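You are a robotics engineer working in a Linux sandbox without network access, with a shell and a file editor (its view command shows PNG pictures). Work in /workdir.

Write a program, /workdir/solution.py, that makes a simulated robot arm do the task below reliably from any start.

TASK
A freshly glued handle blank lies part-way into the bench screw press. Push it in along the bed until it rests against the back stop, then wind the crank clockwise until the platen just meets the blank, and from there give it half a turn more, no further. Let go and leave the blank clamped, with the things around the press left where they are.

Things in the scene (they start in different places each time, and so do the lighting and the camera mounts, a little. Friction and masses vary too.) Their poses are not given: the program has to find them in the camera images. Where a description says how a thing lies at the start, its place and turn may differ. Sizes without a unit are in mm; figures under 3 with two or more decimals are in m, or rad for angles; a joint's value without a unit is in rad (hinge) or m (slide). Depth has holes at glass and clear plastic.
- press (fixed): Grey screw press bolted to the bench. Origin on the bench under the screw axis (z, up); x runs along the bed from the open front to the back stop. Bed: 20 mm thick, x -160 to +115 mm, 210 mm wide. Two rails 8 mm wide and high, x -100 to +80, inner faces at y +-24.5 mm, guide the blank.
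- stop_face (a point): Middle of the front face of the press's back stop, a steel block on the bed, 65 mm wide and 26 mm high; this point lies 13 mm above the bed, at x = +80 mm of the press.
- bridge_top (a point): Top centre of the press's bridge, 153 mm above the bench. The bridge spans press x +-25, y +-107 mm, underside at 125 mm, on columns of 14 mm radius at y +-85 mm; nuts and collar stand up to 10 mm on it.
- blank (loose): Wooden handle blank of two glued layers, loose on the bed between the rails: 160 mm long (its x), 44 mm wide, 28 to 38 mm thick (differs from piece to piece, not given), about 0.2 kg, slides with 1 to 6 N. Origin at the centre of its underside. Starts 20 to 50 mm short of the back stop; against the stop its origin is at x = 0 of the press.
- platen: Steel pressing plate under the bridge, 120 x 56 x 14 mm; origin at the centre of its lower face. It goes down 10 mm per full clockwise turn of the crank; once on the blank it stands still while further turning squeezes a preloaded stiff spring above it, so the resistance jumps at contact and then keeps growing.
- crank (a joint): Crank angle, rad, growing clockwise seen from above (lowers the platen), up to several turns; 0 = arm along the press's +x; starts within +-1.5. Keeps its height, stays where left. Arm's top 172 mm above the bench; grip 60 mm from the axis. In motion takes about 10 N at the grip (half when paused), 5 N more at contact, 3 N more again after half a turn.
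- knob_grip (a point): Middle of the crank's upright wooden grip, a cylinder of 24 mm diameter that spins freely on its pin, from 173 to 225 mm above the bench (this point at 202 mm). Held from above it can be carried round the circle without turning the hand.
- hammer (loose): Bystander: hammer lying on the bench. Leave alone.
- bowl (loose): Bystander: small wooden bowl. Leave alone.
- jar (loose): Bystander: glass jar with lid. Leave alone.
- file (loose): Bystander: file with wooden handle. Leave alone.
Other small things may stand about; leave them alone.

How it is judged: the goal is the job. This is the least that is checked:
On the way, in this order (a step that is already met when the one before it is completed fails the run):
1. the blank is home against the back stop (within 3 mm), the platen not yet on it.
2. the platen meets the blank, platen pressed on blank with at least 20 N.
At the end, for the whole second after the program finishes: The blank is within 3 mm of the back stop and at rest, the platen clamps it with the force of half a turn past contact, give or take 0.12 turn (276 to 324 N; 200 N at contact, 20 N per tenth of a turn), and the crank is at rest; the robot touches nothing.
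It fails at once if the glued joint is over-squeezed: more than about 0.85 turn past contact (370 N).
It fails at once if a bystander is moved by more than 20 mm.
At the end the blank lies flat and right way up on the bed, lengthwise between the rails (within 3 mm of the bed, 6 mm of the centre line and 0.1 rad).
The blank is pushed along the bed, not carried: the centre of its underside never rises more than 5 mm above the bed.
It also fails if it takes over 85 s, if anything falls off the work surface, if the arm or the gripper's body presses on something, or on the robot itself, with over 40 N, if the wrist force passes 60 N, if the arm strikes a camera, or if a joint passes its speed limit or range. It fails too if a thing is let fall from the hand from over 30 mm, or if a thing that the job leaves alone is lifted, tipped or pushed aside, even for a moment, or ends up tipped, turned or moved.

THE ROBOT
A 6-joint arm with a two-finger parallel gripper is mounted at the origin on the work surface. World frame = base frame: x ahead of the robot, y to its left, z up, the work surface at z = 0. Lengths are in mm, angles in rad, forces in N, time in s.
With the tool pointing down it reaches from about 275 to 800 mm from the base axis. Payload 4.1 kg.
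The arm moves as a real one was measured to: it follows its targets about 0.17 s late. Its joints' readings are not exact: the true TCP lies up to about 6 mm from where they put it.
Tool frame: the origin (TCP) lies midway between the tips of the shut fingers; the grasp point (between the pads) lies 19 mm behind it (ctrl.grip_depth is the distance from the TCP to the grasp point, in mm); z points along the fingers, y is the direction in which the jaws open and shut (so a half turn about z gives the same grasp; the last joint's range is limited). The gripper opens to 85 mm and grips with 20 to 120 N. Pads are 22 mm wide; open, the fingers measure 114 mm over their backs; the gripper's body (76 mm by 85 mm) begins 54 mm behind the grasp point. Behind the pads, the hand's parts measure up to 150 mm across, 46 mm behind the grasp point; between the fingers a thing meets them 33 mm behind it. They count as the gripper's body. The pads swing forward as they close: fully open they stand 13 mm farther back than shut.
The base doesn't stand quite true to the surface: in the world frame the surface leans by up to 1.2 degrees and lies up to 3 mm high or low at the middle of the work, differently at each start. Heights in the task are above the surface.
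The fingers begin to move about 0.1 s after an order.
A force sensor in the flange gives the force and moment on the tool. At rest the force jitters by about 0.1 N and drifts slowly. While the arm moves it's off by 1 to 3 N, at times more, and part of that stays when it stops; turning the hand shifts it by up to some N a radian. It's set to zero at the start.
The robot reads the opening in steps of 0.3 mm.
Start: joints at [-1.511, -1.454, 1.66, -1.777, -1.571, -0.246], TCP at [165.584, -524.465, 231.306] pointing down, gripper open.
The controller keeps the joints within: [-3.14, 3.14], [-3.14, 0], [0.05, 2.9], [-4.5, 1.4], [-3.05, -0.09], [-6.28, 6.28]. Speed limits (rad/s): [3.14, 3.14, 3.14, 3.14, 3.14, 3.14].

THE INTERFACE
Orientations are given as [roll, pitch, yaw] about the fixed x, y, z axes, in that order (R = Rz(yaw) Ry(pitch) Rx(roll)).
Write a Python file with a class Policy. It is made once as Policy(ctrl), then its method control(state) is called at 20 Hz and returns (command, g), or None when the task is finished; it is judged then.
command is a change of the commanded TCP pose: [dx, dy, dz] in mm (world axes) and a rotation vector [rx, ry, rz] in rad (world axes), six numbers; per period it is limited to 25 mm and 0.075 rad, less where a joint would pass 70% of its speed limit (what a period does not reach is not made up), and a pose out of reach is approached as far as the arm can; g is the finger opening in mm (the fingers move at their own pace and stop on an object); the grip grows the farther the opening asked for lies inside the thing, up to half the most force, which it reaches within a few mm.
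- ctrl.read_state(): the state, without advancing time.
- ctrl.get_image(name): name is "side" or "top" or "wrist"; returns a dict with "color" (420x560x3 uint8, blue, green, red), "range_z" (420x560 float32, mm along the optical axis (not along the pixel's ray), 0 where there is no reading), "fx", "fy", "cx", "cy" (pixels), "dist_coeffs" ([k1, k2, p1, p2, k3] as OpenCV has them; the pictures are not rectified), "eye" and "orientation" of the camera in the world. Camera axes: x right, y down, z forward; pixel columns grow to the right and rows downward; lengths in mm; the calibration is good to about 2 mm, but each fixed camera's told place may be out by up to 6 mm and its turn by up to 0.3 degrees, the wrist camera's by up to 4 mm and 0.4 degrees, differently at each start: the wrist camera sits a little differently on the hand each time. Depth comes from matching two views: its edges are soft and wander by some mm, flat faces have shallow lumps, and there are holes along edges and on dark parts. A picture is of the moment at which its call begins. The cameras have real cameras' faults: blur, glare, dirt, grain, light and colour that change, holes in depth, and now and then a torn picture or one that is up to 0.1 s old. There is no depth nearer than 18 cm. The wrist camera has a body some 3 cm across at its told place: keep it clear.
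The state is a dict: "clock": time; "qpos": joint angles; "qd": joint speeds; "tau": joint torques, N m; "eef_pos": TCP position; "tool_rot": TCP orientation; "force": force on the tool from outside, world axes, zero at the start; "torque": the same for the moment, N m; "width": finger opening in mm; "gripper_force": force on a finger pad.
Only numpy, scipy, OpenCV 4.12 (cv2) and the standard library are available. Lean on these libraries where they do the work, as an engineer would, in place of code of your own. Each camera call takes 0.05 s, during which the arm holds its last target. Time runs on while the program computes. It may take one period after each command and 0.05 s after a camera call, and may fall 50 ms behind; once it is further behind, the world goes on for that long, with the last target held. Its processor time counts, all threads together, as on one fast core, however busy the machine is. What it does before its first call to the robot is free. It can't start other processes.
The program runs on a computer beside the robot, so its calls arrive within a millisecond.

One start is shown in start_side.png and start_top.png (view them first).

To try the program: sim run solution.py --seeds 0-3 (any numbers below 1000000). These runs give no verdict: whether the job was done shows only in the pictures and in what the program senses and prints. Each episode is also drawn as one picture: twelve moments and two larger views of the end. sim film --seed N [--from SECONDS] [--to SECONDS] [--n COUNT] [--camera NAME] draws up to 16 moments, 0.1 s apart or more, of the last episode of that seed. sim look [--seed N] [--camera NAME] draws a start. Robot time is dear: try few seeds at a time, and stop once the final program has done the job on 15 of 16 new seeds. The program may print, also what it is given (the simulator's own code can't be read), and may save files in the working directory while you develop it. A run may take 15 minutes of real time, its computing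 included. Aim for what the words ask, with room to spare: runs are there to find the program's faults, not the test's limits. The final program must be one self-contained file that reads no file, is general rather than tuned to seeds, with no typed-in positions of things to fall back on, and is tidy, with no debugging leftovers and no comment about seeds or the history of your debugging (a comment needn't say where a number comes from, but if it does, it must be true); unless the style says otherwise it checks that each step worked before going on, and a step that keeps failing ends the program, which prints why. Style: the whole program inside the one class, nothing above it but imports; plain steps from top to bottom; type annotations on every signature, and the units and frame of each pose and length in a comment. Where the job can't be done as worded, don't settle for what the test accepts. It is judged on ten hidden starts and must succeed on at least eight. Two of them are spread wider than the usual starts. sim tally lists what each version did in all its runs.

View /workdir/start_side.png

View /workdir/start_top.png

```bash
cd /workdir; ls -la; sim --help; sim run --help; sim look --help; nproc; python3 -V
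```

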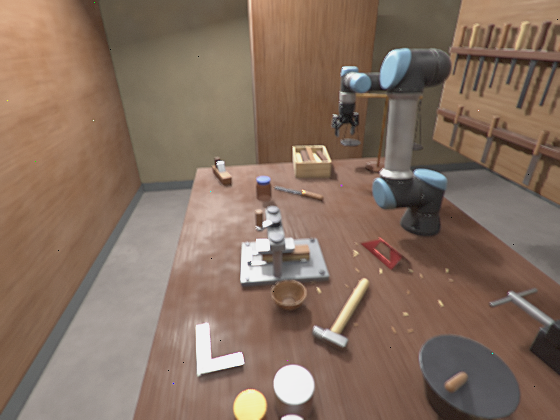

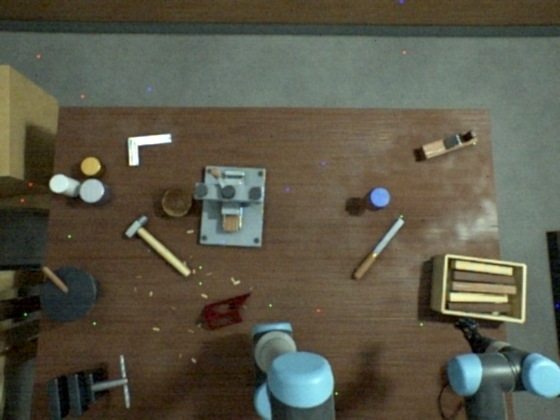

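```text
total 636
drwxr-xr-x  3 agent agent   4096 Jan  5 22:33 .
drwxr-xr-x 23 root  root    4096 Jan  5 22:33 ..
drwxr-xr-x  2 agent agent   4096 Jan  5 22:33 pics
-rw-r--r--  1 agent agent 333938 Jan  1  1970 start_side.png
-rw-r--r--  1 agent agent 301677 Jan  1  1970 start_top.png
usage: sim [-h] {run,look,film,tally} ...

positional arguments:
  {run,look,film,tally}

options:
  -h, --help            show this help message and exit
usage: sim run [-h] [--seeds SEEDS] [--film] program

positional arguments:
  program

options:
  -h, --help     show this help message and exit
  --seeds SEEDS
  --film
usage: sim look [-h] [--seed SEED] [--camera CAMERA]

options:
  -h, --help       show this help message and exit
  --seed SEED
  --camera CAMERA
4
Python 3.13.15
```

```bash
cd /workdir; mkdir -p data; cat > probe.py <<'E'
import numpy as np, pickle, time
class Policy:
    def __init__(s, ctrl):
        s.c=ctrl
    def control(s, st):
        d={n:s.c.get_image(n) for n in ("side","top","wrist")}
        d['st']=st
        print(st, s.c.grip_depth)
        for n in ("side","top","wrist"):
            print(n,{k:v for k,v in d[n].items() if k not in("color","range_z")})
        pickle.dump(d,open('data/p_%d.pkl'%(time.time()*1000),'wb'))
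        return None
E
sim run probe.py --seeds 0-5; ls data pics; sim tally
```

```text
seed 0: ran (1.45 s)
  peaks (forces smoothed over 0.04 s; joint_speed as a share of its limit): {'wrist_N': 0.02, 'joint_speed': 0.0}
  printed:
    {'clock': 0.0, 'qpos': array([-1.5111  , -1.4535  ,  1.660008, -1.777296, -1.5708  , -0.246108]), 'qd': array([ 4.35922027e-04,  4.18673552e-05, -1.13264384e-03, -2.34560130e-04,
           -7.03406547e-04, -2.58553255e-04]), 'tau': array([-1.59334496e-01, -2.76472691e+01, -2.26955457e+01, -2.54553039e+00,
           -3.27619417e-03,  8.77242510e-03]), 'eef_pos': array([ 165.58374745, -524.46091178,  231.30185795]), 'tool_rot': array([ 3.14159112e+00,  8.97079868e-06, -1.26499200e+00]), 'force': array([0., 0., 0.]), 'torque': array([-7.12216829e-05, -1.00211183e-03,  6.06187869e-04]), 'gripper_force': 0.0, 'width': 85.488} 18.700000000000003
    side {'fx': 320.4075, 'fy': 320.45125, 'cx': 281.24125000000004, 'cy': 205.66750000000002, 'dist_coeffs': array([-0.03299,  0.0374 ,  0.00034, -0.00014, -0.01302]), 'eye': array([699.28025679, 979.50374833, 667.12064777]), 'orientation': array([-2.05188286, -0.02056663,  3.01287866])}
    top {'fx': 370.37, 'fy': 370.37, 'cx': 279.5, 'cy': 209.5, 'dist_coeffs': array([-0.05,  0.06,  0.  ,  0.  ,  0.  ]), 'eye': array([ 389.26782917,  -36.59956219, 1268.73126809]), 'orientation': array([-2.99521238,  0.00921834, -1.57811969])}
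    wrist {'fx': 369.36666666666673, 'fy': 369.36666666666673, 'cx': 276.93333333333334, 'cy': 209.61666666666667, 'dist_coeffs': array([0.043, 0.   , 0.   , 0.   , 0.   ]), 'eye': array([ 184.97364784, -592.34594934,  374.16197932]), 'orientation': array([ 2.86229426e+00, -3.48954910e-04, -2.83538460e+00])}
seed 1: ran (1.45 s)
  peaks (forces smoothed over 0.04 s; joint_speed as a share of its limit): {'wrist_N': 0.02, 'joint_speed': 0.0}
  printed:
    {'clock': 0.0, 'qpos': array([-1.5111  , -1.4535  ,  1.659996, -1.777296, -1.5708  , -0.246096]), 'qd': array([-7.76523023e-04,  5.37737263e-05, -1.05226529e-03,  1.82835963e-04,
            4.86801146e-04,  6.03794364e-04]), 'tau': array([ 5.03417364e-01, -2.81085194e+01, -2.26156211e+01, -2.52383746e+00,
            4.82395411e-02,  2.02683810e-02]), 'eef_pos': array([ 165.58400072, -524.46514951,  231.307662  ]), 'tool_rot': array([ 3.14158820e+00, -2.66767054e-06, -1.26500400e+00]), 'force': array([0., 0., 0.]), 'torque': array([0.01161505, 0.00774292, 0.00437668]), 'gripper_force': 0.0, 'width': 85.488} 18.700000000000003
    side {'fx': 320.4075, 'fy': 320.45125, 'cx': 281.24125000000004, 'cy': 205.66750000000002, 'dist_coeffs': array([-0.03299,  0.0374 ,  0.00034, -0.00014, -0.01302]), 'eye': array([ 709.64901549, 1001.92817065,  663.97999797]), 'orientation': array([-2.04618308,  0.00346103,  2.98891451])}
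    top {'fx': 370.37, 'fy': 370.37, 'cx': 279.5, 'cy': 209.5, 'dist_coeffs': array([-0.05,  0.06,  0.  ,  0.  ,  0.  ]), 'eye': array([ 392.67157877,  -10.49008997, 1289.85070386]), 'orientation': array([-3.00252698e+00,  2.39151488e-03, -1.59080415e+00])}
    wrist {'fx': 369.36666666666673, 'fy': 369.36666666666673, 'cx': 276.93333333333334, 'cy': 209.61666666666667, 'dist_coeffs': array([0.043, 0.   , 0.   , 0.   , 0.   ]), 'eye': array([ 184.97261839, -592.34607742,  374.15785084]), 'orientation': array([ 2.86229443e+00, -3.49067257e-04, -2.83538455e+00])}
seed 2: ran (1.45 s)
  peaks (forces smoothed over 0.04 s; joint_speed as a share of its limit): {'wrist_N': 0.03, 'joint_speed': 0.0}
  printed:
    {'clock': 0.0, 'qpos': array([-1.5111  , -1.4535  ,  1.659996, -1.777296, -1.5708  , -0.246096]), 'qd': array([-9.16777829e-05, -2.45114421e-04,  5.13040089e-04, -6.90455063e-04,
            1.69410253e-04, -5.62900968e-04]), 'tau': array([-3.14604120e-01, -2.75967340e+01, -2.27110293e+01, -2.55020497e+00,
           -7.96705870e-03, -1.56833514e-02]), 'eef_pos': array([ 165.58400072, -524.46514951,  231.307662  ]), 'tool_rot': array([ 3.14158820e+00, -2.66767054e-06, -1.26500400e+00]), 'force': array([0., 0., 0.]), 'torque': array([-0.0001783 ,  0.00168741,  0.00127247]), 'gripper_force': 0.0, 'width': 85.488} 18.700000000000003
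    side {'fx': 320.4075, 'fy': 320.45125, 'cx': 281.24125000000004, 'cy': 205.66750000000002, 'dist_coeffs': array([-0.03299,  0.0374 ,  0.00034, -0.00014, -0.01302]), 'eye': array([692.45033262, 995.46617732, 703.56843113]), 'orientation': array([-2.07646526e+00, -2.24286940e-03,  3.02525289e+00])}
    top {'fx': 370.37, 'fy': 370.37, 'cx': 279.5, 'cy': 209.5, 'dist_coeffs': array([-0.05,  0.06,  0.  ,  0.  ,  0.  ]), 'eye': array([ 378.20681719,  -12.87574464, 1291.49606201]), 'orientation': array([-2.98716825, -0.01331022, -1.55639427])}
    wrist {'fx': 369.36666666666673, 'fy': 369.36666666666673, 'cx': 276.93333333333334, 'cy': 209.61666666666667, 'dist_coeffs': array([0.043, 0.   , 0.   , 0.   , 0.   ]), 'eye': array([ 184.97583553, -592.35099555,  374.15150392]), 'orientation': array([ 2.86229435e+00, -3.48949208e-04, -2.83538465e+00])}
seed 3: ran (1.45 s)
  peaks (forces smoothed over 0.04 s; joint_speed as a share of its limit): {'wrist_N': 0.02, 'joint_speed': 0.0}
  printed:
    {'clock': 0.0, 'qpos': array([-1.5111  , -1.4535  ,  1.659996, -1.777296, -1.5708  , -0.246096]), 'qd': array([-2.64365684e-04,  5.35185127e-04,  4.16992314e-04,  2.78633405e-04,
           -1.75968265e-05, -7.91035043e-04]), 'tau': array([-6.29426010e-01, -2.79771599e+01, -2.26583263e+01, -2.51038925e+00,
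           -2.33400146e-02, -3.10228032e-03]), 'eef_pos': array([ 165.58400072, -524.46514951,  231.307662  ]), 'tool_rot': array([ 3.14158820e+00, -2.66767054e-06, -1.26500400e+00]), 'force': array([0., 0., 0.]), 'torque': array([-0.00914388,  0.00143218,  0.00697061]), 'gripper_force': 0.0, 'width': 85.488} 18.700000000000003
    side {'fx': 320.4075, 'fy': 320.45125, 'cx': 281.24125000000004, 'cy': 205.66750000000002, 'dist_coeffs': array([-0.03299,  0.0374 ,  0.00034, -0.00014, -0.01302]), 'eye': array([ 665.55721077, 1006.94252896,  660.09822205]), 'orientation': array([-2.02367651,  0.01135814,  3.01359861])}
    top {'fx': 370.37, 'fy': 370.37, 'cx': 279.5, 'cy': 209.5, 'dist_coeffs': array([-0.05,  0.06,  0.  ,  0.  ,  0.  ]), 'eye': array([ 370.16208797,  -19.17650894, 1287.79852553]), 'orientation': array([-3.00073547,  0.01262005, -1.54733138])}
    wrist {'fx': 369.36666666666673, 'fy': 369.36666666666673, 'cx': 276.93333333333334, 'cy': 209.61666666666667, 'dist_coeffs': array([0.043, 0.   , 0.   , 0.   , 0.   ]), 'eye': array([ 184.97453914, -592.34746246,  374.15960412]), 'orientation': array([ 2.86229453e+00, -3.48991383e-04, -2.83538459e+00])}
seed 4: ran (1.45 s)
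  peaks (forces smoothed over 0.04 s; joint_speed as a share of its limit): {'wrist_N': 0.02, 'joint_speed': 0.0}
  printed:
    {'clock': 0.0, 'qpos': array([-1.5111  , -1.4535  ,  1.659996, -1.777296, -1.5708  , -0.246096]), 'qd': array([-2.94743455e-04,  6.46449871e-05,  5.04498556e-04, -3.91099616e-04,
            3.92204834e-04,  6.86293082e-05]), 'tau': array([ 4.07998624e-01, -2.82516679e+01, -2.26171697e+01, -2.51440349e+00,
           -9.48337530e-04, -1.19009839e-02]), 'eef_pos': array([ 165.58400072, -524.46514951,  231.307662  ]), 'tool_rot': array([ 3.14158820e+00, -2.66767054e-06, -1.26500400e+00]), 'force': array([0., 0., 0.]), 'torque': array([ 0.00162205, -0.00303378,  0.0141966 ]), 'gripper_force': 0.0, 'width': 85.488} 18.700000000000003
    side {'fx': 320.4075, 'fy': 320.45125, 'cx': 281.24125000000004, 'cy': 205.66750000000002, 'dist_coeffs': array([-0.03299,  0.0374 ,  0.00034, -0.00014, -0.01302]), 'eye': array([722.27063276, 976.46227028, 679.84836798]), 'orientation': array([-2.050422  , -0.01785532,  2.9685614 ])}
    top {'fx': 370.37, 'fy': 370.37, 'cx': 279.5, 'cy': 209.5, 'dist_coeffs': array([-0.05,  0.06,  0.  ,  0.  ,  0.  ]), 'eye': array([ 387.58094342,  -20.44203658, 1295.61175312]), 'orientation': array([-2.99553391,  0.01046192, -1.55905018])}
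    wrist {'fx': 369.36666666666673, 'fy': 369.36666666666673, 'cx': 276.93333333333334, 'cy': 209.61666666666667, 'dist_coeffs': array([0.043, 0.   , 0.   , 0.   , 0.   ]), 'eye': array([ 184.97097469, -592.34443777,  374.15779036]), 'orientation': array([ 2.86229443e+00, -3.48786687e-04, -2.83538458e+00])}
seed 5: ran (1.45 s)
  peaks (forces smoothed over 0.04 s; joint_speed as a share of its limit): {'wrist_N': 0.02, 'joint_speed': 0.0}
  printed:
    {'clock': 0.0, 'qpos': array([-1.5111  , -1.4535  ,  1.659996, -1.777308, -1.5708  , -0.246108]), 'qd': array([ 5.15083963e-04,  1.16437861e-03,  7.37203683e-05, -1.29760372e-03,
            1.00885251e-03, -4.31910390e-04]), 'tau': array([-2.69222860e-01, -2.75152198e+01, -2.27584189e+01, -2.53721236e+00,
           -2.71712814e-02,  1.01245810e-02]), 'eef_pos': array([ 165.58419646, -524.46842446,  231.30886203]), 'tool_rot': array([ 3.14158527e+00, -1.43060328e-05, -1.26499200e+00]), 'force': array([0., 0., 0.]), 'torque': array([-0.01366268, -0.00480531, -0.00116562]), 'gripper_force': 0.0, 'width': 85.488} 18.700000000000003
    side {'fx': 320.4075, 'fy': 320.45125, 'cx': 281.24125000000004, 'cy': 205.66750000000002, 'dist_coeffs': array([-0.03299,  0.0374 ,  0.00034, -0.00014, -0.01302]), 'eye': array([681.90156121, 986.17923129, 689.64570139]), 'orientation': array([-2.05271004,  0.02075367,  2.99930692])}
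    top {'fx': 370.37, 'fy': 370.37, 'cx': 279.5, 'cy': 209.5, 'dist_coeffs': array([-0.05,  0.06,  0.  ,  0.  ,  0.  ]), 'eye': array([ 381.74932606,  -22.02169573, 1277.54090646]), 'orientation': array([-2.99960020e+00,  2.93810097e-04, -1.58689955e+00])}
    wrist {'fx': 369.36666666666673, 'fy': 369.36666666666673, 'cx': 276.93333333333334, 'cy': 209.61666666666667, 'dist_coeffs': array([0.043, 0.   , 0.   , 0.   , 0.   ]), 'eye': array([ 184.97680297, -592.35103505,  374.15424119]), 'orientation': array([ 2.86229421e+00, -3.48892158e-04, -2.83538441e+00])}
6 run
data:
p_1799188442378.pkl
p_1799188442510.pkl
p_1799188442596.pkl
p_1799188443084.pkl
p_1799188451420.pkl
p_1799188451531.pkl

pics:
version 1, probe.py: 6 runs, on seeds 0-5; peak wrist force 0 N, highest fall 0 mm, largest shift of a thing to be left alone 0 mm
The program as it stands hasn't run.
```

```bash
cd /workdir; cat > util.py <<'E'
import numpy as np, cv2, pickle, glob
from scipy.spatial.transform import Rotation as Ro
def cloud(im):
    h,w=im['range_z'].shape
    u,v=np.meshgrid(np.arange(w),np.arange(h))
    K=np.array([[im['fx'],0,im['cx']],[0,im['fy'],im['cy']],[0,0,1]])
    n=cv2.undistortPoints(np.stack([u,v],-1).reshape(-1,1,2).astype(np.float32),K,im['dist_coeffs']).reshape(h,w,2)
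    z=im['range_z'][...,None]
    P=np.concatenate([n*z,z],-1)@Ro.from_euler('xyz',im['orientation']).as_matrix().T+im['eye']
    P[z[...,0]==0]=np.nan
    return P
def hcol(z,lo=-10,hi=230):
    c=cv2.applyColorMap(np.clip((np.nan_to_num(z)-lo)/(hi-lo)*255,0,255).astype(np.uint8),cv2.COLORMAP_TURBO); c[np.isnan(z)]=0; return c
E
cat > v.py <<'E'
from util import *
rows=[];full=[]
for f in sorted(glob.glob('data/p_*')):
    d=pickle.load(open(f,'rb')); im=d['top']; P=cloud(im)
    a=np.hstack([im['color'][100:300,140:400],hcol(P[...,2])[100:300,140:400]])
    rows.append(cv2.resize(a,None,fx=1.8,fy=1.8))
cv2.imwrite('a.png',np.vstack([np.hstack(rows[i:i+2]) for i in (0,2,4)]))
im=d['wrist'];s=d['side'];cv2.imwrite('b.png',np.vstack([np.hstack([im['color'],hcol(cloud(im)[...,2])]),np.hstack([s['color'],hcol(cloud(s)[...,2])])]))
E
python3 v.py
```

View /workdir/a.png

View /workdir/b.png

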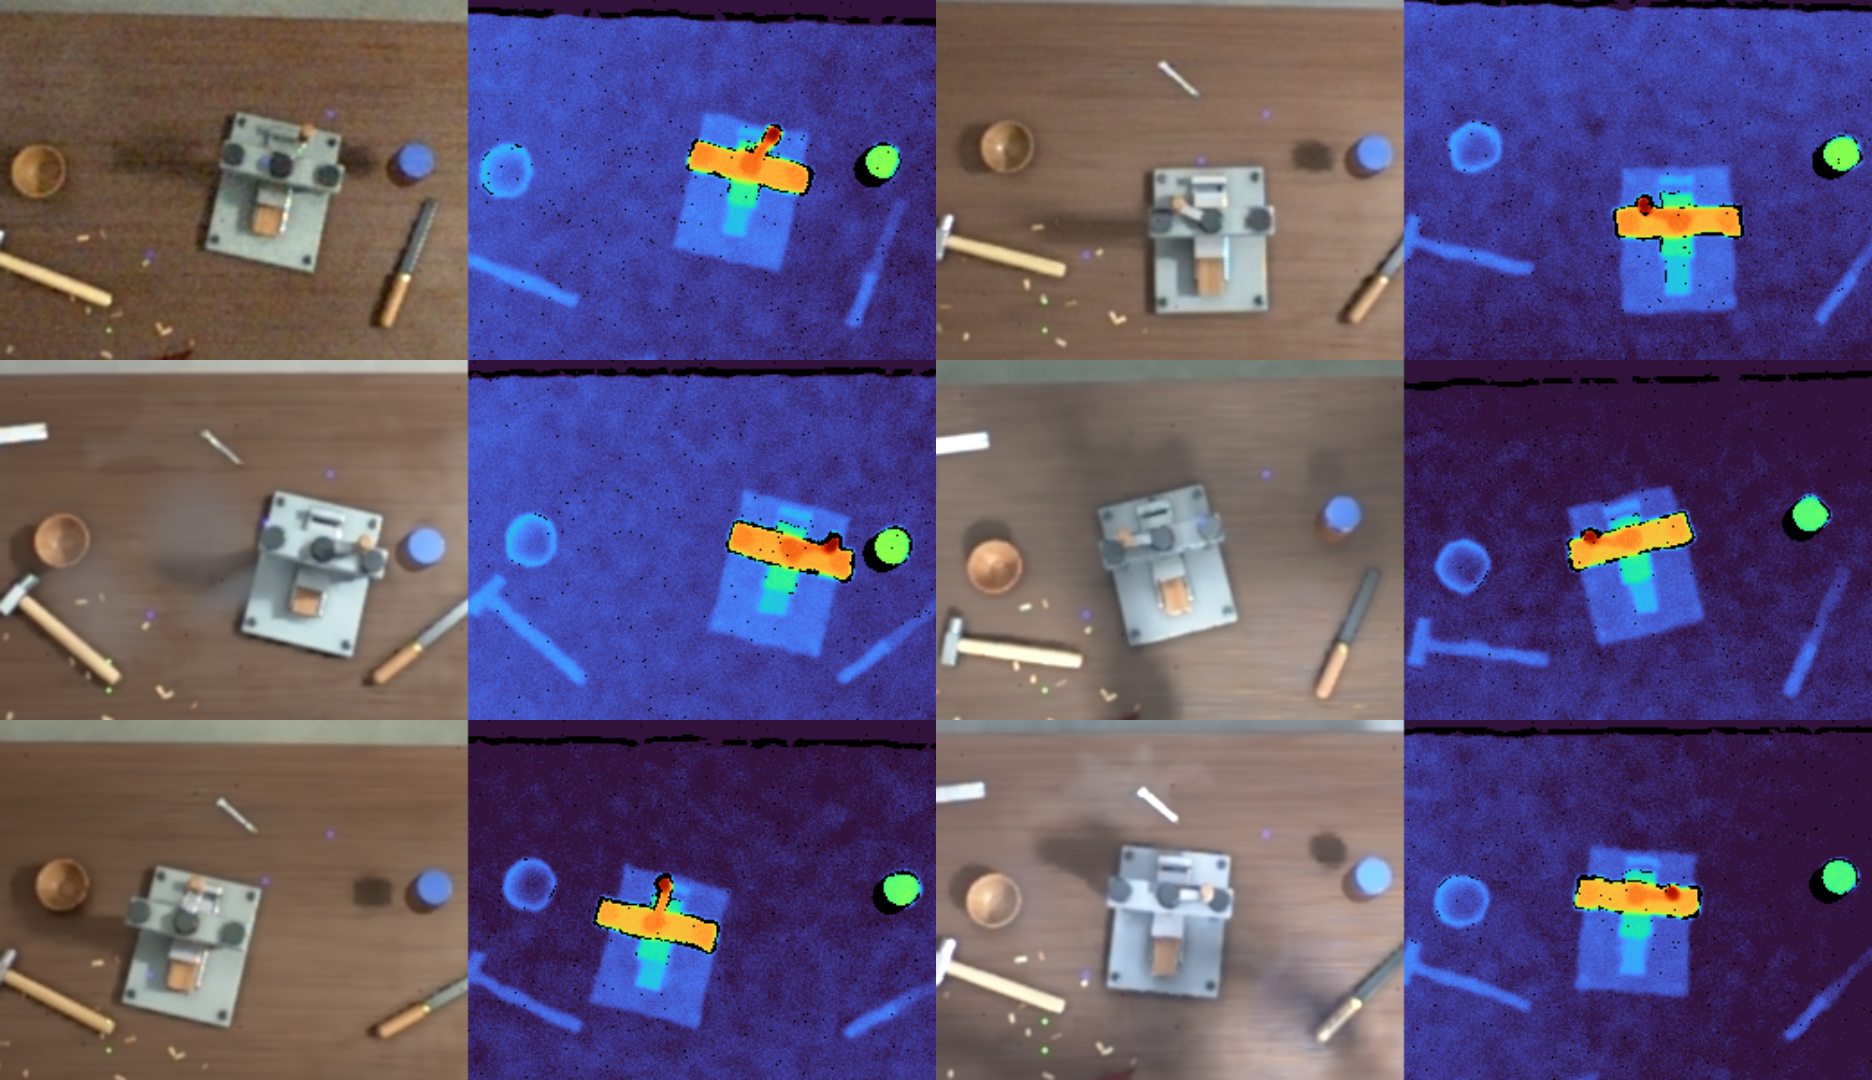

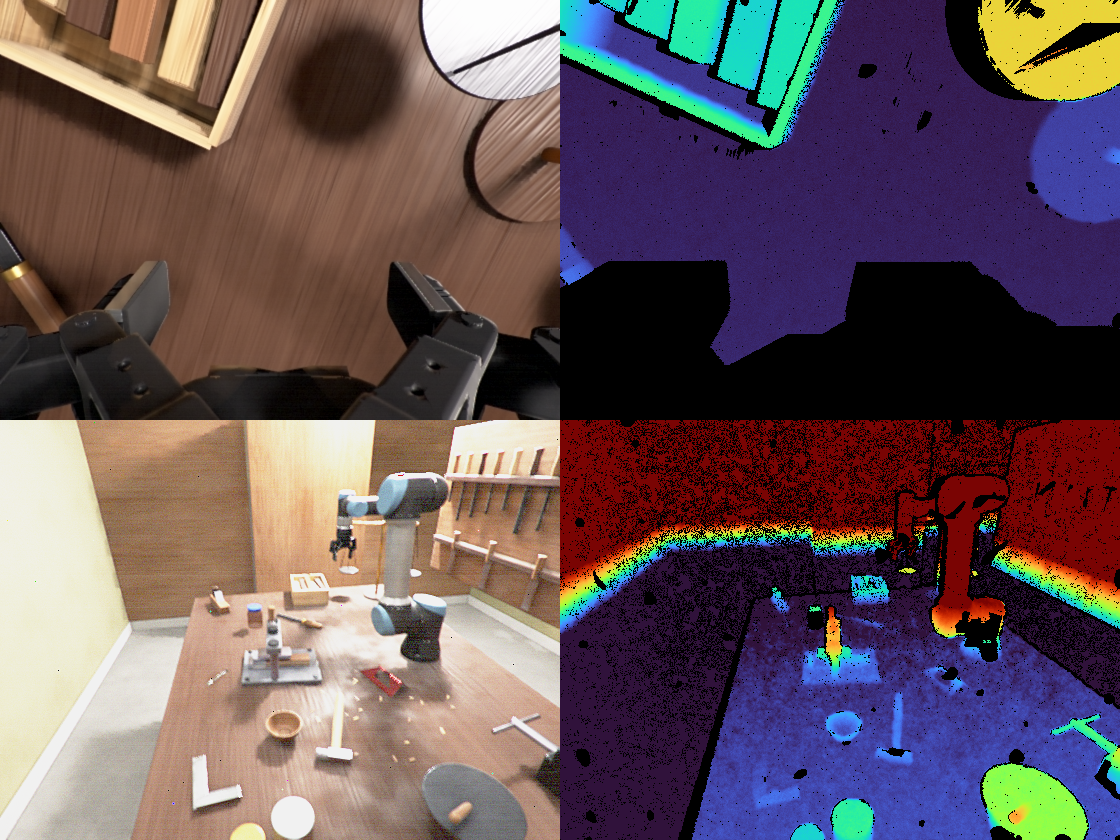

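```bash
cd /workdir; cat > probe2.py <<'E'
import numpy as np, pickle, time, cv2
from scipy.spatial.transform import Rotation as Ro
def cloud(im):
    h,w=im['range_z'].shape
    u,v=np.meshgrid(np.arange(w),np.arange(h))
    K=np.array([[im['fx'],0,im['cx']],[0,im['fy'],im['cy']],[0,0,1]])
    n=cv2.undistortPoints(np.stack([u,v],-1).reshape(-1,1,2).astype(np.float32),K,im['dist_coeffs']).reshape(h,w,2)
    z=im['range_z'][...,None]
    P=np.concatenate([n*z,z],-1)@Ro.from_euler('xyz',im['orientation']).as_matrix().T+im['eye']
    P[z[...,0]==0]=np.nan
    return P
class Policy:
    def __init__(s, ctrl):
        s.c=ctrl; s.g=s.run()
    def control(s, st):
        s.st=st
        return next(s.g,None)
    def move(s,p,yaw,T):
        p0=s.p.copy(); y0=s.yaw; n=int(T*20)
        for i in range(1,n+1):
            a=0.5-0.5*np.cos(np.pi*i/n); q=p0+a*(p-p0); y=y0+a*(yaw-y0)
            c=np.r_[q-s.p,0,0,y-s.yaw]; s.p=q;s.yaw=y
            yield c,85
        for i in range(10): 
            yield np.zeros(6),85
        print(s.st['clock'],s.p.round(1),(s.st['eef_pos']-s.p).round(2),s.st['tool_rot'].round(4),round(s.yaw,4),s.st['force'].round(1),s.st['qpos'].round(2))
    def run(s):
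        s.p=s.st['eef_pos'].copy(); s.yaw=s.st['tool_rot'][2]
        d={'top':s.c.get_image('top')}
        P=cloud(d['top'])
        n,l=cv2.connectedComponents(((P[...,2]>130)&(P[...,2]<185)).astype(np.uint8))
        best=None
        for i in range(1,n):
            q=P[l==i][:,:2]
            if len(q)<300: continue
            w,V=np.linalg.eigh(np.cov(q.T)); e=np.abs(np.sqrt(12*w)-[50,214]).sum()
            if best is None or e<best[0]: best=(e,q.mean(0),V[:,0]*np.sign(V[0,0]))
        print(best); _,c,x=best; yaw=np.arctan2(x[1],x[0]); d['c']=c;d['yaw']=yaw
        yield from s.move(np.r_[s.p[:2]+[60,40],350],s.yaw,1)
        yield from s.move(np.r_[c-50*x,350],yaw,2.5)
        d['a']=[s.c.get_image('wrist') for _ in range(3)]
        yield from s.move(np.r_[c+30*x,350],yaw-np.pi,3.5)
        d['b']=[s.c.get_image('wrist') for _ in range(3)]
        yield from s.move(np.r_[c-110*x,280],yaw-np.pi,1)
        yield from s.move(np.r_[c-110*x,160],yaw-np.pi,1)
        d['c2']=[s.c.get_image('wrist') for _ in range(3)]
        pickle.dump(d,open('data/q_%d_%d.pkl'%tuple(c),'wb'))
E
sim run probe2.py --seeds 0-3
cat > v.py <<'E'
from util import *
rows=[]
for f in sorted(glob.glob('data/q_*'))[:2]:
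    d=pickle.load(open(f,'rb'))
    rows.append(np.hstack([d[k][0]['color'] for k in ('a','b','c2')]))
    rows.append(np.hstack([hcol(cloud(d[k][0])[...,2]) for k in ('a','b','c2')]))
cv2.imwrite('a.png',np.vstack(rows))
E
python3 v.py
```

View /workdir/a.png

```text
seed 0: ran (13.3 s)
  peaks (forces smoothed over 0.04 s; joint_speed as a share of its limit): {'wrist_N': 0.82, 'joint_speed': 0.45}
  printed:
    (np.float64(16.095519112016845), array([ 563.29766223, -145.10994348]), array([ 0.96485259, -0.26279169]))
    1.55 [ 225.6 -484.5  350. ] [-0.01 -0.01 -0.02] [ 3.1416 -0.     -1.265 ] -1.265 [-0.1 -0.  -0.3] [-1.39 -1.51  1.41 -1.48 -1.57 -0.12]
    4.55 [ 515.1 -132.   350. ] [-0.01 -0.01  0.  ] [ 3.1416 -0.     -0.266 ] -0.2659 [-7.6 -2.4 -0.7] [-0.51 -1.51  1.42 -1.48 -1.57 -0.24]
    8.7 [ 592.2 -153.   350. ] [-0.  0. -0.] [ 3.1416 -0.      2.8758] -3.4075 [  3.5 -13.3   0. ] [-0.47 -1.31  1.19 -1.44 -1.57  2.93]
    10.35 [ 457.2 -116.2  280. ] [ 0.03 -0.01  0.03] [-3.1416  0.      2.8757] -3.4075 [  4.7 -13.3  -0.1] [-0.54 -1.66  1.74 -1.65 -1.57  2.87]
    11.85 [ 457.2 -116.2  160. ] [-0.   -0.    0.03] [ 3.1416 -0.      2.8757] -3.4075 [  4.2 -13.2   0.1] [-0.54 -1.59  1.99 -1.98 -1.57  2.87]
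seed 1: ran (13.3 s)
  peaks (forces smoothed over 0.04 s; joint_speed as a share of its limit): {'wrist_N': 0.81, 'joint_speed': 0.45}
  printed:
    (np.float64(12.240292779425715), array([583.13090187,  31.80759546]), array([0.97113597, 0.23852656]))
    1.55 [ 225.6 -484.5  350. ] [-0.01 -0.01 -0.03] [ 3.1416 -0.     -1.265 ] -1.265 [0.3 0.1 0.7] [-1.39 -1.51  1.41 -1.48 -1.57 -0.12]
    4.55 [534.6  19.9 350. ] [-0.01 -0.02 -0.01] [-3.1416  0.      0.2408] 0.2408 [ 0.7  7.5 -0.6] [-0.22 -1.51  1.41 -1.48 -1.57 -0.46]
    8.7 [612.3  39.  350. ] [-0.    0.01 -0.  ] [ 3.1416 -0.     -2.9007] -2.9007 [-8.4  1.7  0.3] [-0.16 -1.31  1.18 -1.44 -1.57  2.74]
    10.35 [476.3   5.6 280. ] [0.04 0.01 0.02] [-3.1416  0.     -2.9007] -2.9007 [-6.8  1.3  0.5] [-0.27 -1.65  1.73 -1.66 -1.57  2.63]
    11.85 [476.3   5.6 160. ] [-0.    0.    0.03] [ 3.1416 -0.     -2.9007] -2.9007 [-7.3  1.3  0.1] [-0.27 -1.58  1.98 -1.98 -1.57  2.63]
seed 2: ran (13.3 s)
  peaks (forces smoothed over 0.04 s; joint_speed as a share of its limit): {'wrist_N': 0.82, 'joint_speed': 0.45}
  printed:
    (np.float64(23.191666569629234), array([610.80149224, -79.71754265]), array([ 0.98030476, -0.1974907 ]))
    1.55 [ 225.6 -484.5  350. ] [-0.01 -0.01 -0.03] [ 3.1416 -0.     -1.265 ] -1.265 [ 0.4 -0.1  0.1] [-1.39 -1.51  1.41 -1.48 -1.57 -0.12]
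    4.55 [561.8 -69.8 350. ] [-0.01 -0.01 -0.01] [ 3.1416  0.     -0.1988] -0.1988 [0.8 1.7 0.7] [-0.36 -1.43  1.33 -1.47 -1.57 -0.16]
    8.7 [640.2 -85.6 350. ] [-0.    0.01 -0.  ] [ 3.1416 -0.      2.9429] -3.3404 [-3.4 -0.9 -0.2] [-0.34 -1.22  1.07 -1.42 -1.57  3.  ]
    10.35 [503. -58. 280.] [ 0.04 -0.01  0.03] [3.1416 0.     2.9428] -3.3404 [-3.  -0.8 -0.5] [-0.38 -1.58  1.66 -1.66 -1.57  2.96]
    11.85 [503. -58. 160.] [0.   0.   0.03] [ 3.1416 -0.      2.9428] -3.3404 [-2.9 -0.7  0.3] [-0.38 -1.51  1.91 -1.97 -1.57  2.96]
seed 3: ran (13.3 s)
  peaks (forces smoothed over 0.04 s; joint_speed as a share of its limit): {'wrist_N': 0.82, 'joint_speed': 0.45}
  printed:
    (np.float64(13.396808614273091), array([489.59715439, -41.41652242]), array([0.9990966 , 0.04249685]))
    1.55 [ 225.6 -484.5  350. ] [-0.01 -0.01 -0.03] [ 3.1416 -0.     -1.265 ] -1.265 [-0.  -0.8 -0.9] [-1.39 -1.51  1.41 -1.48 -1.57 -0.12]
    4.55 [439.6 -43.5 350. ] [-0.01 -0.02 -0.  ] [ 3.1416 -0.      0.0425] 0.0425 [-2.9 -0.7 -0.4] [-0.41 -1.73  1.63 -1.47 -1.57 -0.45]
    8.7 [519.6 -40.1 350. ] [-0.  0. -0.] [ 3.1416 -0.     -3.099 ] -3.0991 [-0.9 -3.1 -1.4] [-0.34 -1.54  1.45 -1.48 -1.57  2.76]
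    10.35 [379.7 -46.1 280. ] [0.03 0.01 0.02] [ 3.1416  0.     -3.0991] -3.0991 [-0.2 -3.2 -0.8] [-0.48 -1.89  1.92 -1.6  -1.57  2.62]
    11.85 [379.7 -46.1 160. ] [-0.    0.01  0.02] [ 3.1416 -0.     -3.0991] -3.0991 [-0.8 -2.9 -0.9] [-0.48 -1.83  2.19 -1.94 -1.57  2.62]
seed 0 drawn, picture: /workdir/pics/film_10_0.png
seed 1 drawn, picture: /workdir/pics/film_10_1.png
seed 2 drawn, picture: /workdir/pics/film_10_2.png
seed 3 drawn, picture: /workdir/pics/film_10_3.png
4 run
```

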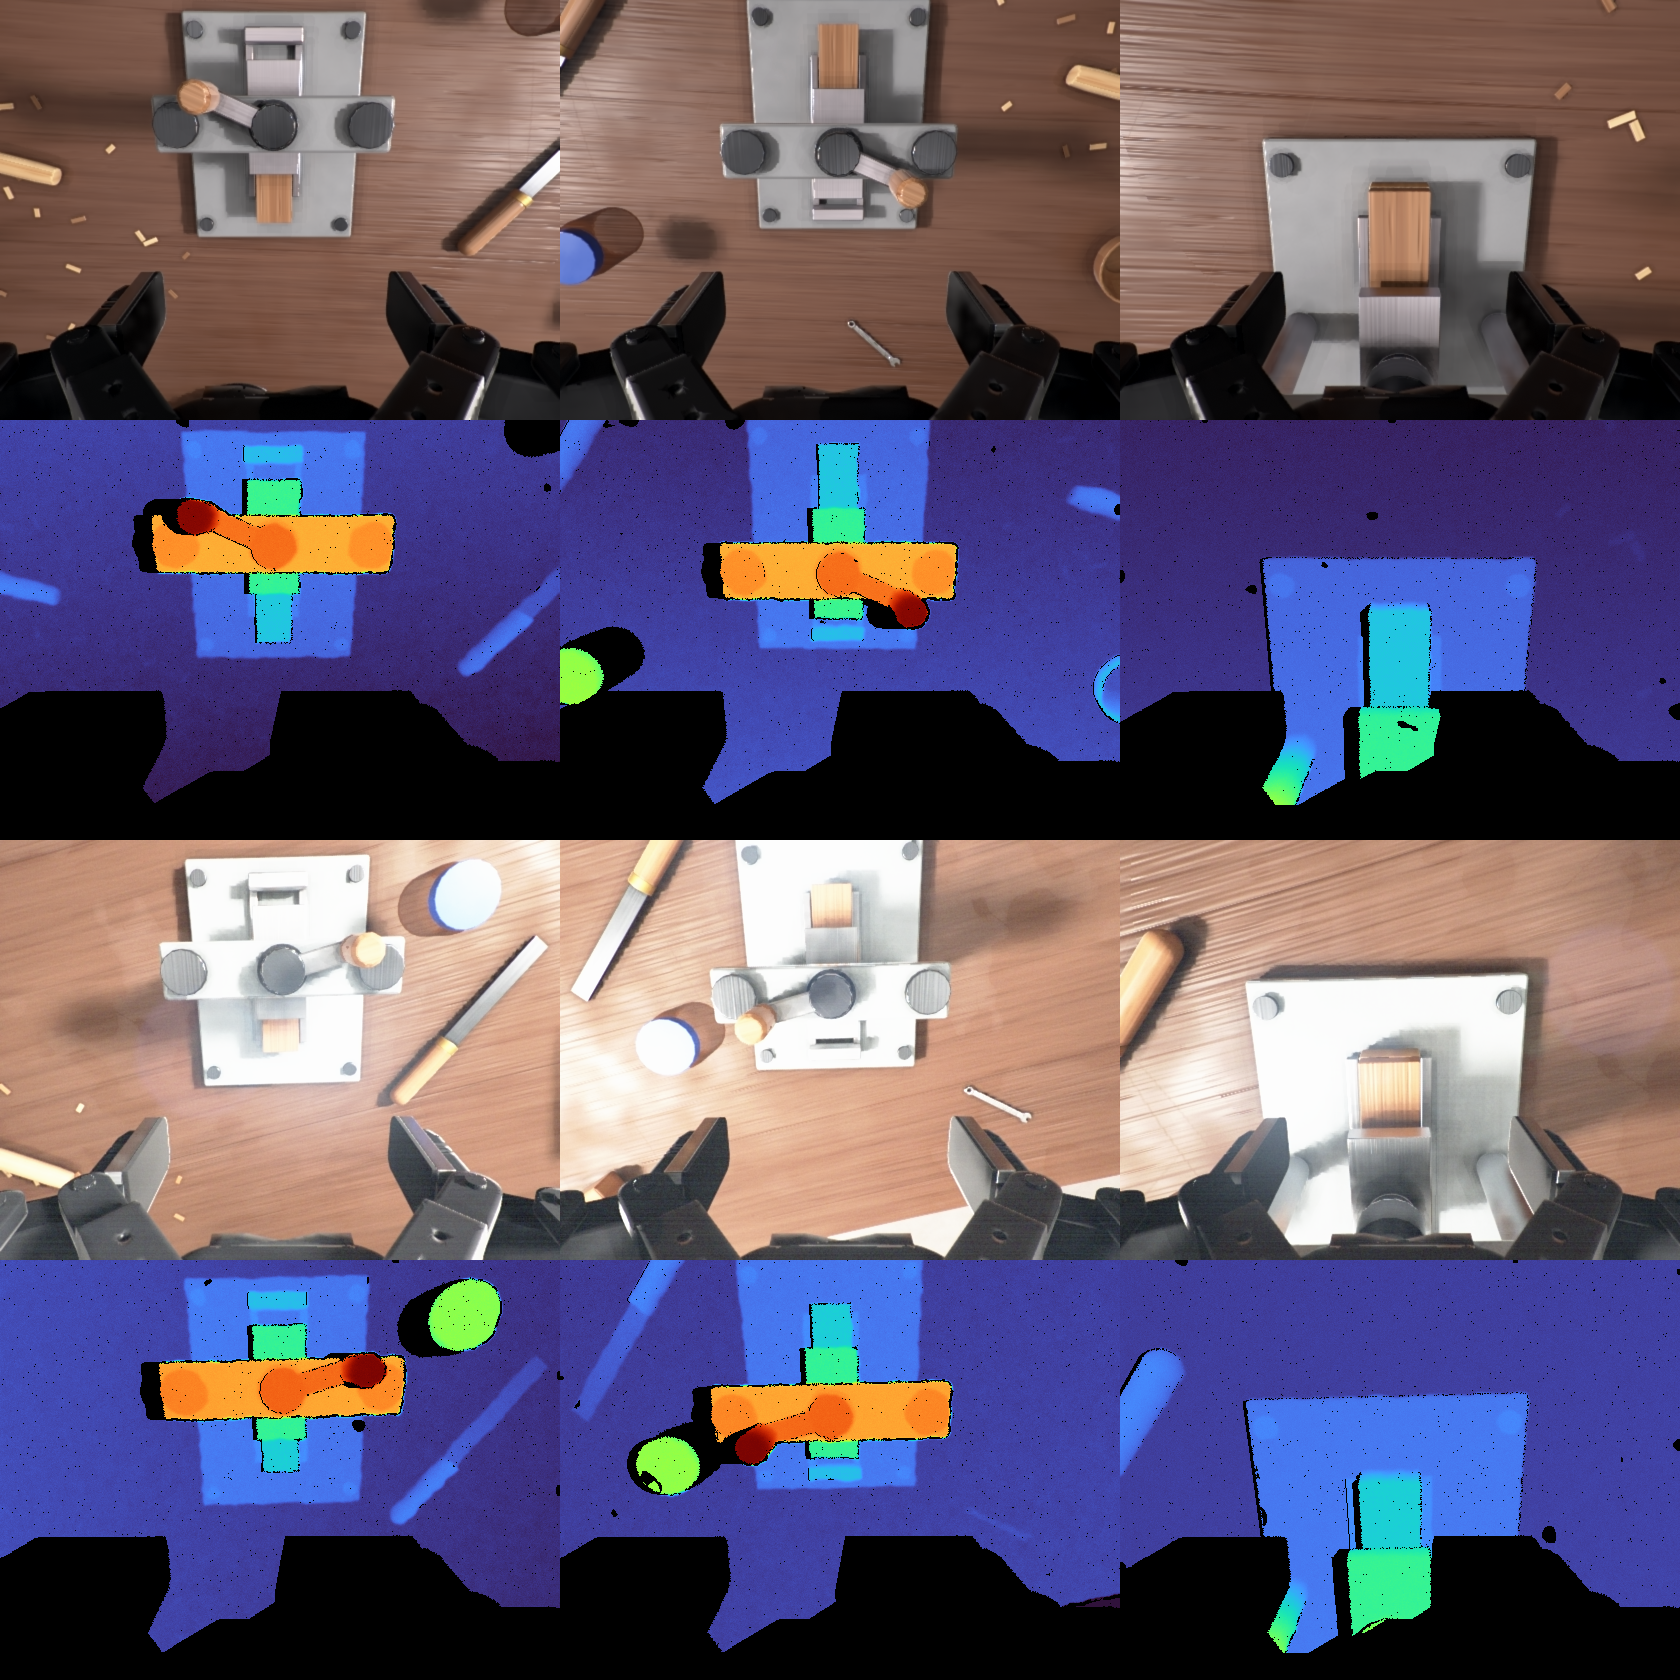

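```bash
cd /workdir; cat > m.py <<'E'
from util import *
np.set_printoptions(precision=2,suppress=True,linewidth=200)
def plane(P):
    q=P[::4,::4].reshape(-1,3); q=q[np.abs(q[:,2])<25]
    A=np.c_[q[:,:2],np.ones(len(q))]; k=np.ones(len(q),bool)
    for t in (12,8,5,3,3):
        c=np.linalg.lstsq(A[k],q[k,2],rcond=None)[0]; k=np.abs(A@c-q[:,2])<t
    n=np.r_[-c[:2],1]; n/=np.linalg.norm(n)
    R=Ro.align_vectors([n],[[0,0,1]])[0].as_matrix()
    return np.array([0,0,c[2]]),R
for f in sorted(glob.glob('data/q_*')):
    d=pickle.load(open(f,'rb')); print(f)
    for k in ('top','a','b'):
      for im in (d[k] if k!='top' else [d[k]]):
        P=cloud(im); o,R=plane(P); Q=(P-o)@R
        m=((Q[...,2]>144)&(Q[...,2]<166)).astype(np.uint8)
        m=cv2.morphologyEx(m,cv2.MORPH_OPEN,np.ones((3,3)))>0
        m&=np.linalg.norm(Q[...,:2]-d['c'],axis=-1)<130
        (cx,cy),(w,h),a=cv2.minAreaRect(Q[m][:,:2].astype(np.float32))
        if w>h: w,h,a=h,w,a-90
        a=np.radians(a); Rz=Ro.from_euler('z',a).as_matrix()
        L=((Q-[cx,cy,0])@Rz).reshape(-1,3); x,y,z=L.T
        kn=L[(z>218)&(z<235)&(np.hypot(x,y)<85)]
        hub=L[(z>169)&(z<180)&(np.hypot(x,y)<24)]
        mid=np.abs(y)<15
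        pl=z[mid&(x>-54)&(x<-36)&(z<130)]; pb=z[mid&(x<54)&(x>36)&(z<130)];bl=z[mid&(x>-95)&(x<-68)]
        bed=z[(np.abs(y)>40)&(np.abs(y)<70)&(x>-100)&(x<-40)]
        b=np.median(bl); e=x[mid&(np.abs(z-b)<4)&(x<-60)&(x>-160)]
        print(k,o+R@[cx,cy,153],'n',R[:2,2]*57.3,'wh %.1f %.1f a %.3f'%(w,h,a),'knob',kn.mean(0),'r %.1f'%np.hypot(*kn.mean(0)[:2]),'br %.1f bed %.2f platen %.2f %.2f blank %.2f gap %.2f end %.1f'%(np.percentile(Q[m][:,2],30),np.median(bed),np.median(pl),np.median(pb),b,np.median(pl)-14-b,np.percentile(e,1)))
E
python3 m.py
```

```text
data/q_489_-41.pkl
top [490.14 -40.89 153.14] n [-1.07 -0.13] wh 44.0 204.5 a 0.023 knob [ 19.47  55.46 221.5 ] r 58.8 br 153.0 bed 18.99 platen 78.99 78.58 blank 56.13 gap 8.86 end -118.1
a [491.55 -40.9  155.39] n [-1.34 -0.31] wh 49.4 215.1 a 0.039 knob [ 24.38  55.07 223.56] r 60.2 br 152.9 bed 20.06 platen 80.11 79.73 blank 55.35 gap 10.75 end -123.1
a [491.51 -40.47 155.38] n [-1.35 -0.31] wh 49.5 213.8 a 0.039 knob [ 24.37  54.59 223.67] r 59.8 br 152.9 bed 20.12 platen 80.07 79.68 blank 55.09 gap 10.98 end -123.3
a [491.35 -40.73 155.39] n [-1.35 -0.31] wh 49.8 213.0 a 0.039 knob [ 24.72  54.95 223.51] r 60.3 br 152.9 bed 20.12 platen 79.85 79.75 blank 55.21 gap 10.64 end -123.4
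b [491.25 -37.95 155.46] n [-1.59 -0.02] wh 50.4 213.0 a 0.034 knob [ 22.01  53.24 223.35] r 57.6 br 152.9 bed 20.00 platen 79.76 79.76 blank 55.36 gap 10.40 end -125.3
b [490.77 -37.74 155.44] n [-1.6  -0.02] wh 50.6 214.1 a 0.049 knob [ 23.61  52.67 223.5 ] r 57.7 br 152.9 bed 20.01 platen 79.84 79.57 blank 55.30 gap 10.54 end -124.8
b [490.97 -37.92 155.42] n [-1.6  -0.01] wh 50.3 213.5 a 0.044 knob [ 22.9   53.21 223.46] r 57.9 br 152.9 bed 20.00 platen 79.82 79.84 blank 55.33 gap 10.49 end -125.0
data/q_563_-145.pkl
top [ 566.39 -148.65  157.36] n [ 0.05 -0.71] wh 49.1 202.5 a -0.242 knob [ 10.62 -54.39 221.1 ] r 55.4 br 152.2 bed 19.37 platen 75.86 79.72 blank 49.74 gap 12.12 end -99.6
a [ 559.58 -152.23  157.9 ] n [-0.3  -0.74] wh 50.7 216.0 a -0.234 knob [ 15.74 -55.28 224.6 ] r 57.5 br 153.6 bed 20.13 platen 76.10 76.14 blank 53.82 gap 8.28 end -103.4
a [ 560.22 -152.1   157.91] n [-0.29 -0.74] wh 50.2 215.0 a -0.243 knob [ 15.55 -55.47 224.58] r 57.6 br 153.6 bed 20.06 platen 76.19 76.03 blank 53.80 gap 8.39 end -104.0
a [ 559.99 -151.59  157.91] n [-0.29 -0.75] wh 50.4 215.4 a -0.239 knob [ 16.16 -56.03 224.49] r 58.3 br 153.6 bed 20.07 platen 76.47 75.91 blank 53.91 gap 8.56 end -103.9
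b [ 565.03 -147.93  157.99] n [-0.3  -0.11] wh 50.3 214.3 a -0.244 knob [ 14.99 -58.29 224.44] r 60.2 br 153.5 bed 20.06 platen 76.22 76.78 blank 53.72 gap 8.51 end -103.6
b [ 564.71 -148.65  157.95] n [-0.3  -0.11] wh 50.6 215.9 a -0.240 knob [ 14.79 -57.31 224.59] r 59.2 br 153.6 bed 20.11 platen 75.94 76.48 blank 53.74 gap 8.20 end -103.5
b [ 565.35 -148.87  157.95] n [-0.3  -0.11] wh 51.0 214.6 a -0.241 knob [ 14.16 -57.33 224.55] r 59.0 br 153.6 bed 20.01 platen 76.27 76.73 blank 53.75 gap 8.51 end -104.2
data/q_583_31.pkl
top [585.34  33.76 146.93] n [ 1.06 -0.23] wh 44.0 209.0 a 0.229 knob [  7.34  59.38 223.67] r 59.8 br 152.7 bed 19.15 platen 81.52 85.70 blank 51.52 gap 16.00 end -114.6
a [588.59  24.54 157.16] n [0.71 0.12] wh 49.7 214.7 a 0.220 knob [  9.2   59.31 223.72] r 60.0 br 152.8 bed 20.01 platen 80.36 80.24 blank 53.59 gap 12.77 end -118.6
a [588.93  24.95 157.14] n [0.72 0.12] wh 49.7 213.9 a 0.222 knob [  8.76  59.02 223.67] r 59.7 br 152.8 bed 19.97 platen 80.02 80.26 blank 53.88 gap 12.15 end -118.6
a [588.56  25.16 157.16] n [0.71 0.12] wh 49.2 214.7 a 0.223 knob [  9.14  58.78 223.68] r 59.5 br 152.7 bed 20.05 platen 80.19 80.39 blank 53.72 gap 12.47 end -117.5
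b [592.33  23.08 157.22] n [0.46 0.2 ] wh 50.7 213.7 a 0.227 knob [  7.59  57.64 223.54] r 58.1 br 152.8 bed 19.92 platen 80.08 80.95 blank 53.48 gap 12.60 end -119.1
b [591.86  23.59 157.22] n [0.45 0.19] wh 50.8 213.6 a 0.231 knob [  8.19  57.02 223.61] r 57.6 br 152.8 bed 19.96 platen 80.13 80.66 blank 53.41 gap 12.72 end -118.8
b [591.99  23.31 157.26] n [0.46 0.2 ] wh 50.3 213.9 a 0.230 knob [  8.06  57.47 223.45] r 58.0 br 152.7 bed 19.90 platen 80.00 80.73 blank 53.39 gap 12.61 end -119.0
data/q_610_-79.pkl
top [611.22 -77.33 156.67] n [-0.34 -0.83] wh 44.8 204.5 a -0.215 knob [ 48.68 -23.84 221.24] r 54.2 br 151.8 bed 19.88 platen 76.00 90.88 blank 48.45 gap 13.55 end -110.0
a [603.92 -81.07 155.35] n [-0.51 -0.44] wh 49.4 214.8 a -0.201 knob [ 52.56 -25.66 224.  ] r 58.5 br 153.0 bed 20.12 platen 77.37 77.26 blank 50.76 gap 12.61 end -109.7
a [603.98 -80.67 155.37] n [-0.51 -0.43] wh 49.2 213.9 a -0.205 knob [ 52.66 -25.86 223.87] r 58.7 br 153.0 bed 20.20 platen 77.33 77.27 blank 50.85 gap 12.49 end -109.9
a [603.84 -80.79 155.4 ] n [-0.51 -0.43] wh 49.7 213.3 a -0.209 knob [ 53.   -25.54 223.77] r 58.8 br 152.9 bed 20.26 platen 77.32 77.36 blank 50.90 gap 12.42 end -109.0
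b [609.8  -74.82 155.33] n [-0.6  -0.82] wh 50.0 214.0 a -0.209 knob [ 51.64 -28.38 223.65] r 58.9 br 153.0 bed 20.12 platen 77.34 77.62 blank 51.01 gap 12.33 end -110.2
b [609.99 -75.25 155.33] n [-0.61 -0.82] wh 49.8 213.8 a -0.207 knob [ 51.28 -27.96 223.62] r 58.4 br 153.0 bed 20.05 platen 77.40 77.84 blank 51.04 gap 12.35 end -110.4
b [609.68 -75.18 155.34] n [-0.59 -0.82] wh 50.2 212.9 a -0.204 knob [ 51.54 -28.09 223.66] r 58.7 br 153.0 bed 20.07 platen 77.43 77.56 blank 50.92 gap 12.51 end -109.9
```

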